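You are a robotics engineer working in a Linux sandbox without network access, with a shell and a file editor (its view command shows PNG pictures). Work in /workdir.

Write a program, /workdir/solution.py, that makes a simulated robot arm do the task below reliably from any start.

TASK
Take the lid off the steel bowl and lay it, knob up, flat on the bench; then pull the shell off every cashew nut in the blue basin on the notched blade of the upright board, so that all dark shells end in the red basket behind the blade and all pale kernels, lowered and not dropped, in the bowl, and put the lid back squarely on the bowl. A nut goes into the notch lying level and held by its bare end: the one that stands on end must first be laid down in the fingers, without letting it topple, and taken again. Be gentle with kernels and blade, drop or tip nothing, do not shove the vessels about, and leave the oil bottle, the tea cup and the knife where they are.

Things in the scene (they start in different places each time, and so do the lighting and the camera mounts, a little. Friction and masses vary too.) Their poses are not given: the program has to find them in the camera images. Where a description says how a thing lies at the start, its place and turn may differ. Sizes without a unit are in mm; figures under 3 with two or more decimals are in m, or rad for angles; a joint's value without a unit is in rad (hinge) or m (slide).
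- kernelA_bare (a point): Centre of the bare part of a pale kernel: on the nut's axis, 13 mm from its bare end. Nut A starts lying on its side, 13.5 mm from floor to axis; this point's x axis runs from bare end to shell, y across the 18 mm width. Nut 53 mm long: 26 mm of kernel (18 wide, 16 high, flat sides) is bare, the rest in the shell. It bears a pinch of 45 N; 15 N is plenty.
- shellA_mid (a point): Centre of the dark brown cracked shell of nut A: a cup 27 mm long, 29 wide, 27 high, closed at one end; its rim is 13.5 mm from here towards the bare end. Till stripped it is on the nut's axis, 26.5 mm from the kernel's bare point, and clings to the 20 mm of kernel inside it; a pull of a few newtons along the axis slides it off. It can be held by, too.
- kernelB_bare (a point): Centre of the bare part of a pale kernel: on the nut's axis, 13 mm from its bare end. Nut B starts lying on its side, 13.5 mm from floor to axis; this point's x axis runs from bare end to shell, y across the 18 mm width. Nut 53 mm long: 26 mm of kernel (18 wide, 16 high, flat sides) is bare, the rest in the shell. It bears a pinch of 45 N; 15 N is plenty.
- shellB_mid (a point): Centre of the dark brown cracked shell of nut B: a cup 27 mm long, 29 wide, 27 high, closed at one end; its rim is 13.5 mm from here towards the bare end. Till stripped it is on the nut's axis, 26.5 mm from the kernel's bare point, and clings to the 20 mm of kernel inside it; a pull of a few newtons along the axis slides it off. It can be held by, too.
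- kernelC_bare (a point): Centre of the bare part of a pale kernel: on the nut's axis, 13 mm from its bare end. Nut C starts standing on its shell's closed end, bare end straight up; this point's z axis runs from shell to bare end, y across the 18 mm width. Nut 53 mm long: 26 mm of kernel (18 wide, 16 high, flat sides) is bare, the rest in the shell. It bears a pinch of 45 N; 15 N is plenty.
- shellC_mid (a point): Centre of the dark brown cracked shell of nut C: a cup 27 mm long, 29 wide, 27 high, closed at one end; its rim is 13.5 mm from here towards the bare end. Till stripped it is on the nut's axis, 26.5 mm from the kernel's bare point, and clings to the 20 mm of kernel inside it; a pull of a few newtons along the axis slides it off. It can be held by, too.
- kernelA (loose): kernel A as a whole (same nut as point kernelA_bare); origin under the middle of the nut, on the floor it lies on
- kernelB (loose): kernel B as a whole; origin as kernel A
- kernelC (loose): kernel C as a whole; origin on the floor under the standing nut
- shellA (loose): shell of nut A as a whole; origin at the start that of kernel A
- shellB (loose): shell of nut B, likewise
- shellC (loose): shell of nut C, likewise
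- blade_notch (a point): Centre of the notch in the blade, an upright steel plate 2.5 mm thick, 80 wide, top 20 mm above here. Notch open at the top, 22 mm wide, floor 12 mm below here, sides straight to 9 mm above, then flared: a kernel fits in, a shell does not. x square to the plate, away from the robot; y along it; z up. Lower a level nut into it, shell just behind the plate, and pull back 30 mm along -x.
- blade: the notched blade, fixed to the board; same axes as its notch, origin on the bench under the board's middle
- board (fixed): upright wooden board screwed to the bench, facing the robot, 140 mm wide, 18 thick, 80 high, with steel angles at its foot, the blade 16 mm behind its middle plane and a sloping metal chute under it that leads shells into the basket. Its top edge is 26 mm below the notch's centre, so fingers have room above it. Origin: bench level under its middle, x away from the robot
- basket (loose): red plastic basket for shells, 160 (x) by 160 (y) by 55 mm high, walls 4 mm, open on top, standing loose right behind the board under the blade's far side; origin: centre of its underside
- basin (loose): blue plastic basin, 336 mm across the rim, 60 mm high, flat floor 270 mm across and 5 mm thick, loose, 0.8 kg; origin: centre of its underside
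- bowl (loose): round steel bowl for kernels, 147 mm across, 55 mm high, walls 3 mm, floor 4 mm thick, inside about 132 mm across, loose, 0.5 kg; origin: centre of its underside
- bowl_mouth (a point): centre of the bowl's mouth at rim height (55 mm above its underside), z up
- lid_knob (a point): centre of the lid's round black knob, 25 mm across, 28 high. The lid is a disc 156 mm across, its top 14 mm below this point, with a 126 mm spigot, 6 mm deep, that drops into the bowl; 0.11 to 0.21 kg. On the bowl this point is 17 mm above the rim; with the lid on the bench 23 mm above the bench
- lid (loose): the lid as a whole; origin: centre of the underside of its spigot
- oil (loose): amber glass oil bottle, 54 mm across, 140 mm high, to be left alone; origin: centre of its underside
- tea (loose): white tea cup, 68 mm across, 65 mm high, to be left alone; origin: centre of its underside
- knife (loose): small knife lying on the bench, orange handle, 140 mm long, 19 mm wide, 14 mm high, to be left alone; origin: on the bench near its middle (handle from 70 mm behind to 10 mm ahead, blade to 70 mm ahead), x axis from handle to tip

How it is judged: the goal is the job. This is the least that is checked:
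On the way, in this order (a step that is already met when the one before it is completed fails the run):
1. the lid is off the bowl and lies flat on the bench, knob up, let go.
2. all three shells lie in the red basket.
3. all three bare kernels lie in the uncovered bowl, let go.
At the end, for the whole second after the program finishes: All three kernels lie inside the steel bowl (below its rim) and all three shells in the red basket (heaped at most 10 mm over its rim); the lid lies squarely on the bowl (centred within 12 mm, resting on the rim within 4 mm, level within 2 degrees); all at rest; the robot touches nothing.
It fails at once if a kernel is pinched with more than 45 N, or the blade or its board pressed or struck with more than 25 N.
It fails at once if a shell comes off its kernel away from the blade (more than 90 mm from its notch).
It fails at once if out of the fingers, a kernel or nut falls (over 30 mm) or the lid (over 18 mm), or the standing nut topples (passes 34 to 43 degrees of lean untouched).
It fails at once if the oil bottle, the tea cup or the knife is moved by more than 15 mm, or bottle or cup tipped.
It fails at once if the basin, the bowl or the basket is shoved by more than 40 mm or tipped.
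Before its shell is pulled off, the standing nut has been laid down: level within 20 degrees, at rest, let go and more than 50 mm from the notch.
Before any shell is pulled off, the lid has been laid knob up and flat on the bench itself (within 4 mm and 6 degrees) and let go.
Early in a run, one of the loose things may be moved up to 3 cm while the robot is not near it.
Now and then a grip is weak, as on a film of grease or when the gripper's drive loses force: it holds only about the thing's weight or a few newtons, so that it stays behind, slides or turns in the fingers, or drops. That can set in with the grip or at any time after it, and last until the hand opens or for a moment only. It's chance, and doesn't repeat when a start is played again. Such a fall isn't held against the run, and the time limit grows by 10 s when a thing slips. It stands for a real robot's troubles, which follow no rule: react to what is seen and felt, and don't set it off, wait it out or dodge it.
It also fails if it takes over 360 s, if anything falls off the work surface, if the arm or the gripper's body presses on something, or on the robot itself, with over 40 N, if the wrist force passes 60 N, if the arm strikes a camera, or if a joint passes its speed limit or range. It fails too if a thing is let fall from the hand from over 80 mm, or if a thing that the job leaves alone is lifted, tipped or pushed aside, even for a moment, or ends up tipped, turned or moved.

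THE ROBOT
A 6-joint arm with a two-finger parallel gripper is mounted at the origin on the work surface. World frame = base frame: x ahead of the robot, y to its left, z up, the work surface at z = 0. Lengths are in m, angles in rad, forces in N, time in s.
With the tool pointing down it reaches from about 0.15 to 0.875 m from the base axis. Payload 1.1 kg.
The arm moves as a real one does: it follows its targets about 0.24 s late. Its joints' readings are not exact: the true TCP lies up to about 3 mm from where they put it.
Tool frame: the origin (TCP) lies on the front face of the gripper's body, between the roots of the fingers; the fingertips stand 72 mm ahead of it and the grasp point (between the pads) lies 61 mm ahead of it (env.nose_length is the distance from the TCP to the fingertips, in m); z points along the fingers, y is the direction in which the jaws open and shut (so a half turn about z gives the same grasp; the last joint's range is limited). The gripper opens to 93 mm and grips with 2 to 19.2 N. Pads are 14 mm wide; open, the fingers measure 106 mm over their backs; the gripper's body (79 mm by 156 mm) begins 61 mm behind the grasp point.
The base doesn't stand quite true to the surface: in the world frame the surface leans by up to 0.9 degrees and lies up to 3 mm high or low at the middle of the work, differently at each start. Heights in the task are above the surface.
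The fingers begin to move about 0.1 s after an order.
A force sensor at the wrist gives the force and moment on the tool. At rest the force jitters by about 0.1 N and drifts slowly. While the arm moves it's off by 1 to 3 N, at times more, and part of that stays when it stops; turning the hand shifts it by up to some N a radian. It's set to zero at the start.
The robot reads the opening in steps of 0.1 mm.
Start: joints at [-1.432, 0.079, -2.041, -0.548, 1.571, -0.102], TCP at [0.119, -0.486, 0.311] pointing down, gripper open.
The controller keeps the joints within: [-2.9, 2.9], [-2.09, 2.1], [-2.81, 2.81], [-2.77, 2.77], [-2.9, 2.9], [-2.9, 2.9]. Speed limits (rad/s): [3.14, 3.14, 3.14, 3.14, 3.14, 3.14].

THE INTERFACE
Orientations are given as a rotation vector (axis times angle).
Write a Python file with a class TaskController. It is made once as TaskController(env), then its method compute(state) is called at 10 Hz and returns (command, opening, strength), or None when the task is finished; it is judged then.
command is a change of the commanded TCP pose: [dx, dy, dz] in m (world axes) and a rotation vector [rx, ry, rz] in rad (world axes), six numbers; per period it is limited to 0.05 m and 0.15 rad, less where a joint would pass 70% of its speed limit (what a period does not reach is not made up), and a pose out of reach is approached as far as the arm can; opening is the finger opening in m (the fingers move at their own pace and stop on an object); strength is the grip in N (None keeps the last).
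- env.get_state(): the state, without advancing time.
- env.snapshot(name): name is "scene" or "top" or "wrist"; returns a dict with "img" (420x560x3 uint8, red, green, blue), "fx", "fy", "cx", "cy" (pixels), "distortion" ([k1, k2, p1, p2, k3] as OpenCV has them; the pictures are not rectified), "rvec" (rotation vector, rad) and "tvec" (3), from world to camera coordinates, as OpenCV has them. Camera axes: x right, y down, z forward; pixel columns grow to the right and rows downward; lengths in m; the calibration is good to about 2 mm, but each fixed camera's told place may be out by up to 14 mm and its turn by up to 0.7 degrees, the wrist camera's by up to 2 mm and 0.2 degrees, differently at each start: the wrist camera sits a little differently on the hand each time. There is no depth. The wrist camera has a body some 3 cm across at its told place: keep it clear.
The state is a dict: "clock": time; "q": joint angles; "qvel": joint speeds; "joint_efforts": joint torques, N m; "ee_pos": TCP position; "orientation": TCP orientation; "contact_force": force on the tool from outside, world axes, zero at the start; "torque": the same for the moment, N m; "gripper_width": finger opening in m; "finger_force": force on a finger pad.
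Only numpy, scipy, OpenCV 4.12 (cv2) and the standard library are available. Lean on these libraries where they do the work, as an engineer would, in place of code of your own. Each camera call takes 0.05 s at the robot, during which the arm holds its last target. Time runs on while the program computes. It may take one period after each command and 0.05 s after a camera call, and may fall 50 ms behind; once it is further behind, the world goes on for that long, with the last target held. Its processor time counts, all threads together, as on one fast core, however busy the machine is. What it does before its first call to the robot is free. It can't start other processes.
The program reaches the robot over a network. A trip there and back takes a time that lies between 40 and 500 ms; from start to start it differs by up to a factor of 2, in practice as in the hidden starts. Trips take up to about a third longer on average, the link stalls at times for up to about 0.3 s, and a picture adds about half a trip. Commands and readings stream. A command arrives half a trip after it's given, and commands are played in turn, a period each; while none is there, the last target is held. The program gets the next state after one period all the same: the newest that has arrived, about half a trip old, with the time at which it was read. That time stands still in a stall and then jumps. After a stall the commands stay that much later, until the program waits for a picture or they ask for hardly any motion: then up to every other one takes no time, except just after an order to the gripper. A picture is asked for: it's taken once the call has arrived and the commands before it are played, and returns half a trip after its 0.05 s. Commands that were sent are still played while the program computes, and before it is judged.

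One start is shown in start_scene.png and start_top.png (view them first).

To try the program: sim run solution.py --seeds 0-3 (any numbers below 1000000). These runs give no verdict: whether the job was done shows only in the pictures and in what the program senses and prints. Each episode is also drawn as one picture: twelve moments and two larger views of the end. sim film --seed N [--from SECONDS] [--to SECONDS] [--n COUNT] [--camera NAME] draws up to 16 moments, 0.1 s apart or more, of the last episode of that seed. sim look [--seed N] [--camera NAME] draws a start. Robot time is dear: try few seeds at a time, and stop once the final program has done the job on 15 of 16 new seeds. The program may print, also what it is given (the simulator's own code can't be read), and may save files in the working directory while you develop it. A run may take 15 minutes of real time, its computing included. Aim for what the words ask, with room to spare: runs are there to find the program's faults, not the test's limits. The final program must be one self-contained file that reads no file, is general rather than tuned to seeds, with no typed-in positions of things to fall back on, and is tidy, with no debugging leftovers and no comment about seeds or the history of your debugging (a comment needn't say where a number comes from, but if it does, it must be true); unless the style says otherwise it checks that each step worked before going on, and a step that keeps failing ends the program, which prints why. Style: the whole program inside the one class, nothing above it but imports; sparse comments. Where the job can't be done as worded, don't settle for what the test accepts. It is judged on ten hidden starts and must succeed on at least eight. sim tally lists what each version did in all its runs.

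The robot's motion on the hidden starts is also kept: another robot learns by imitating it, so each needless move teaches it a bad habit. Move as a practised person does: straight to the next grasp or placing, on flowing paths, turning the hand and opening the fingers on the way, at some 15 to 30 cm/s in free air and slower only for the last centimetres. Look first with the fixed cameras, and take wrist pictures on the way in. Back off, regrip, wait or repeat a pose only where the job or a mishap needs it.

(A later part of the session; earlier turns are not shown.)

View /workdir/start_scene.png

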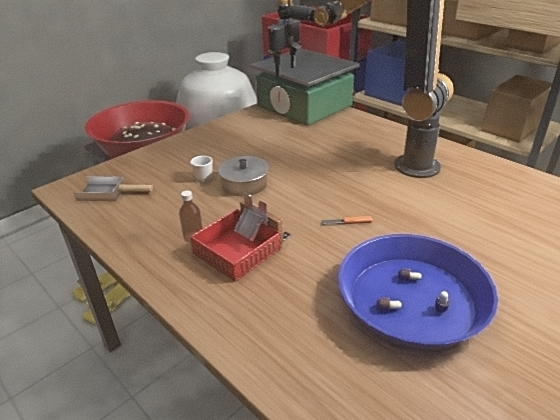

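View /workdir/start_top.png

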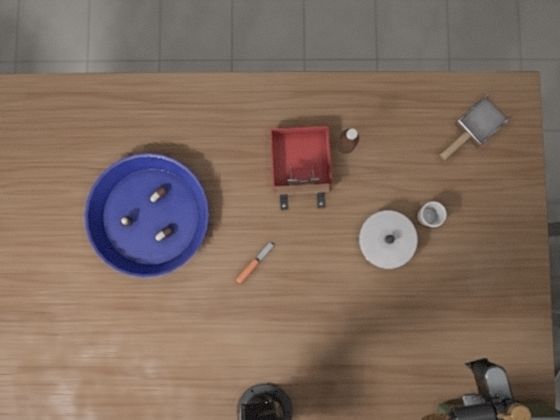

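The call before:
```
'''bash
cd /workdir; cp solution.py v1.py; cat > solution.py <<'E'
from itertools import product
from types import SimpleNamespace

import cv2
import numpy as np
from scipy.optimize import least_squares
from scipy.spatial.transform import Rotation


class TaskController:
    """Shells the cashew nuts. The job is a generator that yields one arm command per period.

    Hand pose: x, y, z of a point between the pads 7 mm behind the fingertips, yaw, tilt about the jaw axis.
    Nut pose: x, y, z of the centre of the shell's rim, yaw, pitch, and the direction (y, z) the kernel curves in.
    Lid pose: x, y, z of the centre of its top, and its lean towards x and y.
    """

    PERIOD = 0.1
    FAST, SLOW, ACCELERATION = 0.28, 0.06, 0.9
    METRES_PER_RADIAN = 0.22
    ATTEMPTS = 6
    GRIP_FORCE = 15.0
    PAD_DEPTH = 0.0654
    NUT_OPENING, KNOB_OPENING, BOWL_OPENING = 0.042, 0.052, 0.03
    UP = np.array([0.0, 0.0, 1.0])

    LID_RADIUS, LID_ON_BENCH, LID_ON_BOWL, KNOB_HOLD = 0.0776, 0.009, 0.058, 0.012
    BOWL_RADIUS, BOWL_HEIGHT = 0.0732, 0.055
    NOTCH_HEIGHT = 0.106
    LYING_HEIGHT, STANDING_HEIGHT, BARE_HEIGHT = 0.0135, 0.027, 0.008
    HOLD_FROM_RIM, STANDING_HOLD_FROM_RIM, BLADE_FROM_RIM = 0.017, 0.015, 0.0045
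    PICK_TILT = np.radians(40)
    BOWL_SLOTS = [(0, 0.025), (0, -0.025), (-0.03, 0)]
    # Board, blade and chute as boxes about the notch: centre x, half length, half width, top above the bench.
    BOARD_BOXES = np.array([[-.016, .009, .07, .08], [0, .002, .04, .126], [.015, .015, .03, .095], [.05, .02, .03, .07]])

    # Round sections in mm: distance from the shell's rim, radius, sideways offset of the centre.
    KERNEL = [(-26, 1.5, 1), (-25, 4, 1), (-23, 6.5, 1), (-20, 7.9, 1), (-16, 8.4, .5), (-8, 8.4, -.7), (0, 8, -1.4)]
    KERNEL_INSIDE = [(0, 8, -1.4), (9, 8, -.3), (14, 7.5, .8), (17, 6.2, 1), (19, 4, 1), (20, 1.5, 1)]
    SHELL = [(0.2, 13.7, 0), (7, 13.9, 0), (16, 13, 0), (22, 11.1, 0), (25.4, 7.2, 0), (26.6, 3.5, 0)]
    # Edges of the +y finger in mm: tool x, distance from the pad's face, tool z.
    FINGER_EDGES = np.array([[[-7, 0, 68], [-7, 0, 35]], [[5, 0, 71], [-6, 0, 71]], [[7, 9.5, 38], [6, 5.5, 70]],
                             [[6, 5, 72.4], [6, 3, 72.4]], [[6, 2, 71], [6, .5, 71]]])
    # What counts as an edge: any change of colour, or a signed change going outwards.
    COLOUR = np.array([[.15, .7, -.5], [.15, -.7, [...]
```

View /workdir/d/a.png

View /workdir/d/b.png

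```text
run 0
   0.0 s  held bare -0.6 0.5 -0.3 [ 0.01 -0.02  0.45 -0.02] 0.29 1.05
   0.0 s  held lying 1.1 -1.7 0.2 [ 0.   -0.01 -0.69 -0.1 ] 0.92 0.36
   0.0 s  held bare 0.6 -0.8 0.2 [-0.02  0.01 -0.78 -0.04] 0.93 0.22
   0.0 s  held lying -0.4 0.3 -0.2 [ 0.03 -0.01 -0.09 -0.04] 0.19 1.19
   0.0 s  bowl [-0.2055  0.4326 54.1384] 1.00
     in bowl [(0.53, 0.41), (0.24, 0.4)]
   0.0 s  held bare -0.5 0.4 -0.2 [-0.   -0.01  0.69 -0.04] 0.31 1.03
   0.0 s  held lying 0.6 -0.8 0.2 [-0.    0.01 -0.83 -0.23] 0.94 0.37
   0.0 s  held bare 1.4 -1.3 0.6 [-0.02  0.03 -0.75  0.07] 0.76 0.42
   0.0 s  held lying -0.5 0.4 -0.3 [ 0.03 -0.01 -0.06 -0.05] 0.22 1.15
   0.0 s  bowl [-0.1985  0.4086 54.1473] 0.97
     in bowl [(0.5, 0.43), (0.42, 0.71), (0.21, 0.16)]
   0.0 s  held bare -0.3 0.6 -0.0 [ 0.   -0.03  0.55 -0.02] 0.33 1.04
   0.0 s  held lying 1.4 -1.7 0.5 [ 0.   -0.02 -0.81 -0.11] 0.92 0.35
   0.0 s  held bare 1.1 -0.8 0.7 [-0.03  0.03 -0.71  0.04] 0.78 0.39
   0.0 s  held lying 0.3 0.1 0.3 [ 0.03  0.02 -0.06  0.01] 0.19 1.19
   0.0 s  bowl [-0.1815  0.4335 54.1629] 0.99
     in bowl [(0.5, 0.42), (0.45, 0.16), (0.41, 0.19)]
run 1
   0.0 s  held bare 0.3 0.4 0.5 [ 0.04 -0.01 -0.11 -0.04] 0.24 1.12
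   0.0 s  held lying 1.4 -0.7 0.9 [ 0.02 -0.   -0.42  0.09] 0.93 0.31
   0.0 s  held bare 1.8 -1.6 0.9 [-0.04  0.04 -0.83  0.13] 0.96 0.26
   0.0 s  held lying 0.1 0.0 0.1 [-0.    0.01 -0.01  0.01] 0.17 1.22
   0.0 s  bowl [-0.2182  0.4285 54.4441] 1.00
     in bowl [(0.45, 0.4)]
   0.0 s  held bare 1.0 0.7 1.2 [ 0.01 -0.01  0.28 -0.05] 0.31 1.05
   0.0 s  held lying 0.9 0.8 1.2 [ 0.03 -0.02 -0.36 -0.01] 0.91 0.32
   0.0 s  held bare 1.3 -0.4 1.0 [-0.06  0.04 -0.62  0.12] 0.92 0.33
   0.0 s  held lying 0.2 0.1 0.2 [-0.01 -0.    0.02 -0.01] 0.19 1.19
   0.0 s  bowl [-0.196   0.3986 54.3979] 1.00
     in bowl [(0.45, 0.31), (0.4, 0.35)]
   0.0 s  held bare -0.0 0.8 0.3 [-0.03 -0.03  0.22 -0.07] 0.27 1.08
   0.0 s  held lying 0.8 -0.2 0.6 [-0.01 -0.02  0.56 -0.15] 0.89 0.35
   0.0 s  held bare 1.5 -1.3 0.8 [-0.   -0.01  0.77  0.1 ] 0.91 0.34
   0.0 s  held lying 0.5 0.3 0.6 [-0.03  0.    0.44 -0.02] 0.25 1.16
   0.0 s  bowl [-0.1957  0.4208 54.4054] 1.00
     in bowl [(0.44, 0.34), (0.42, 0.76), (0.37, 0.1)]
run 2
   0.0 s  held bare 0.3 -0.9 -0.1 [-0.01  0.05  0.29  0.12] 0.25 1.15
   0.0 s  held lying 1.3 -2.8 -0.1 [0.   0.06 0.1  0.2 ] 0.83 0.54
   0.0 s  held bare 1.7 -1.9 0.7 [ 0.   -0.02 -0.83 -0.03] 0.91 0.35
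   0.0 s  held lying -1.5 0.5 -1.1 [ 0.04 -0.11 -0.07 -0.31] 0.28 1.07
   0.0 s  bowl [-0.9751 -0.4022 54.2947] 0.99
     in bowl [(0.4, 0.26), (0.28, 0.29), (0.24, 0.09)]
   0.0 s  held bare 0.3 0.8 0.6 [ 0.03 -0.03  0.28 -0.08] 0.28 1.12
   0.0 s  held lying 1.4 -0.9 0.8 [ 0.03  0.   -0.1  -0.27] 0.84 0.52
   0.0 s  held bare 1.8 -1.7 0.8 [ 0.02 -0.   -1.01  0.02] 0.93 0.30
   0.0 s  held lying -3.0 1.9 -1.8 [ 0.05 -0.12 -0.26 -0.57] 0.26 1.14
   0.0 s  bowl [-0.9772 -0.4004 54.305 ] 1.00
     in bowl [(0.4, 0.32), (0.35, 0.51), (0.25, 0.12), (0.21, 0.13)]
   0.0 s  held bare -0.6 1.2 0.0 [-0.   -0.06  0.31 -0.11] 0.42 0.87
   0.0 s  held lying 1.0 -1.4 0.3 [ 0.   -0.05 -0.17 -0.51] 0.78 0.50
   0.0 s  held bare 1.8 -1.7 0.8 [-0.   -0.05 -0.09 -0.02] 0.95 0.23
   0.0 s  held lying -3.0 1.8 -1.9 [-0.   -0.15  0.03 -0.53] 0.26 1.12
   0.0 s  bowl [-0.9783 -0.4121 54.2829] 0.99
     in bowl [(0.41, 0.39), (0.33, 1.0), (0.33, 0.15), (0.24, 0.1)]
run 3
   0.0 s  held bare 1.0 -0.2 0.8 [-0.01  0.01  0.2  -0.04] 0.21 1.16
   0.0 s  held lying 1.9 -0.8 1.4 [ 0.01  0.02 -0.32  0.4 ] 0.82 0.48
   0.0 s  held bare 2.3 -1.2 1.5 [-0.    0.01 -0.74  0.06] 0.87 0.34
   0.0 s  held lying 0.0 0.4 0.2 [ 0.05 -0.03 -0.27 -0.14] 0.16 1.22
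   0.0 s  bowl [ 0.1338  0.7056 54.1909] 0.68
     in bowl [(0.41, 0.36), (0.23, 0.07)]
   0.0 s  held bare 0.4 -1.5 -0.3 [-0.08  0.07  0.4   0.1 ] 0.41 1.00
   0.0 s  held lying 1.4 -2.3 0.2 [ 0.14  0.08 -0.11  0.5 ] 0.75 0.58
   0.0 s  held bare 2.1 -1.4 1.3 [ 0.02  0.02 -0.95 -0.01] 0.85 0.35
   0.0 s  held lying -0.9 0.8 -0.5 [ 0.04 -0.06 -0.35 -0.29] 0.23 1.17
   0.0 s  bowl [ 0.2196  0.7712 54.2144] 0.69
     in bowl [(0.6, 0.88), (0.39, 0.38), (0.32, 0.03)]
   0.0 s  held bare -1.4 -1.2 -1.8 [0.   0.06 0.37 0.17] 0.11 1.29
   0.0 s  held lying 0.5 -2.8 -0.8 [ 0.02  0.09 -0.18  0.47] 0.71 0.61
   0.0 s  held bare 0.9 -0.3 0.7 [ 0.04 -0.03  0.65  0.08] 0.83 0.38
   0.0 s  held lying -0.9 1.3 -0.2 [-0.01 -0.07  0.04 -0.31] 0.19 1.19
   0.0 s  bowl [ 0.169   0.7806 54.241 ] 0.62
     in bowl [(0.6, 0.93), (0.59, 0.9), (0.41, 0.44), (0.26, 0.22), (0.26, 0.21), (0.25, 0.2)]
run 4
   0.0 s  held bare 0.4 1.4 1.0 [ 0.01 -0.05 -0.33 -0.19] 0.26 1.12
   0.0 s  held lying 1.3 -0.2 1.1 [ 0.01 -0.03 -0.65 -0.43] 0.78 0.57
   0.0 s  held bare 2.1 -3.2 0.5 [-0.06  0.06 -0.48  0.35] 0.76 0.46
   0.0 s  held lying -1.0 -0.4 -1.0 [-0.01  0.02  0.09  0.06] 0.17 1.27
   0.0 s  bowl [-2.756  -0.7093 54.6362] 0.45
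     in bowl [(0.49, 0.47), (0.29, 0.12)]
   0.0 s  held bare 1.7 0.7 1.8 [0.02 0.01 0.02 0.01] 0.11 1.30
   0.0 s  held lying 2.2 6.8 5.0 [ 0.01  0.   -0.68 -0.3 ] 0.52 0.80
   0.0 s  held bare 2.7 -2.7 1.2 [-0.03  0.14 -0.18  0.5 ] 0.41 0.95
   0.0 s  held lying -2.2 -1.5 -2.7 [-0.05 -0.04 -0.02  0.05] 0.31 1.08
   0.0 s  bowl [-2.8533 -0.7624 54.6477] 0.51
     in bowl [(0.52, 0.51), (0.42, 0.5), (0.28, 0.12)]
   0.0 s  held bare -0.7 0.6 -0.3 [-0.08 -0.03  0.16 -0.08] 0.30 1.03
   0.0 s  held lying 1.1 -1.8 0.2 [-0.04 -0.03  0.18 -0.17] 0.80 0.46
   0.0 s  held bare 1.2 -1.6 0.3 [ 0.01 -0.04  0.79  0.05] 0.91 0.26
   0.0 s  held lying -0.1 0.4 0.1 [-0.04 -0.02  0.2  -0.1 ] 0.25 1.11
   0.0 s  bowl [-2.1847 -0.9631 54.4484] 0.51
     in bowl [(0.49, 1.0), (0.48, 0.34), (0.42, 0.63), (0.28, 0.04), (0.26, 0.22)]
run 5
   0.0 s  held bare -0.2 0.5 0.0 [ 0.   -0.03  0.31 -0.03] 0.28 1.09
   0.0 s  held lying 0.7 -0.5 0.4 [ 0.03 -0.01 -0.33 -0.13] 0.91 0.33
   0.0 s  held bare 1.6 -2.4 0.4 [ 0.02  0.02 -0.91  0.08] 0.79 0.44
   0.0 s  held lying -0.3 -0.1 -0.3 [ 0.03 -0.01 -0.15 -0.04] 0.20 1.22
   0.0 s  bowl [-0.1612  0.5329 54.3757] 0.84
     in bowl [(0.3, 0.36)]
   0.0 s  held bare 1.0 -0.5 0.7 [-0.02  0.04  0.11  0.06] 0.20 1.21
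   0.0 s  held lying 2.2 -1.9 1.1 [-0.01  0.03  0.2   0.42] 0.85 0.40
   0.0 s  held bare 2.2 -1.8 1.1 [ 0.01  0.02 -0.92 -0.  ] 0.83 0.40
   0.0 s  held lying 0.1 0.3 0.2 [ 0.03 -0.02 -0.18 -0.12] 0.16 1.26
   0.0 s  bowl [-0.1769  0.5182 54.4307] 0.88
     in bowl [(0.5, 0.71), (0.28, 0.1), (0.23, 0.23)]
   0.0 s  held bare -1.1 0.7 -0.6 [ 0.01 -0.04  0.3  -0.06] 0.36 0.97
   0.0 s  held lying 0.8 -1.9 -0.2 [-0.01 -0.05  0.34 -0.15] 0.89 0.34
   0.0 s  held bare 0.7 -2.0 -0.2 [ 0.04 -0.02  0.53  0.16] 0.93 0.27
   0.0 s  held lying -0.8 -0.4 -0.9 [ 0.   -0.02 -0.02 -0.  ] 0.17 1.27
   0.0 s  bowl [-0.2126  0.4813 54.4337] 0.84
     in bowl [(0.49, 0.88), (0.49, 0.93), (0.33, 0.22), (0.22, 0.13), (0.21, 0.25)]
run 6
   0.0 s  held bare 0.9 1.2 1.4 [-0.   -0.03 -0.12 -0.13] 0.28 1.09
   0.0 s  held lying 1.7 0.8 1.8 [ 0.03 -0.02 -0.56 -0.05] 0.91 0.26
   0.0 s  held bare 2.2 -0.5 1.7 [ 0.   -0.02 -0.82 -0.16] 0.93 0.24
   0.0 s  held lying 1.0 0.9 1.3 [ 0.02 -0.04 -0.   -0.11] 0.22 1.15
   0.0 s  bowl [-0.2223  0.563  54.3617] 0.95
     in bowl [(0.56, 0.5)]
   0.0 s  held bare 1.0 0.7 1.2 [-0.   -0.01  0.44 -0.12] 0.31 1.04
   0.0 s  held lying 2.5 -1.6 1.5 [ 0.01 -0.04 -0.74 -0.04] 0.85 0.44
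   0.0 s  held bare 2.3 0.3 2.2 [-0.01  0.04 -0.8  -0.07] 0.96 0.17
   0.0 s  held lying 0.9 1.0 1.3 [ 0.01 -0.03 -0.01 -0.12] 0.28 1.08
   0.0 s  bowl [-0.2408  0.5094 54.3624] 0.97
     in bowl [(0.55, 0.9), (0.51, 0.47), (0.24, 0.18)]
   0.0 s  held bare 2.4 0.6 2.5 [-0.01  0.    0.04 -0.07] 0.26 1.16
   0.0 s  held lying -2.1 -0.3 -2.0 [-0.03  0.01  0.    0.  ] 0.29 1.14
   0.0 s  held bare 3.4 0.6 3.3 [ 0.01  0.01  0.04 -0.06] 0.08 1.33
   0.0 s  held lying -3.3 -0.5 -3.2 [0.   0.01 0.   0.  ] 0.08 1.36
   0.0 s  bowl [-0.2209  0.588  54.3981] 0.99
     in bowl [(0.58, 1.0), (0.57, 1.0), (0.25, 0.07)]
```

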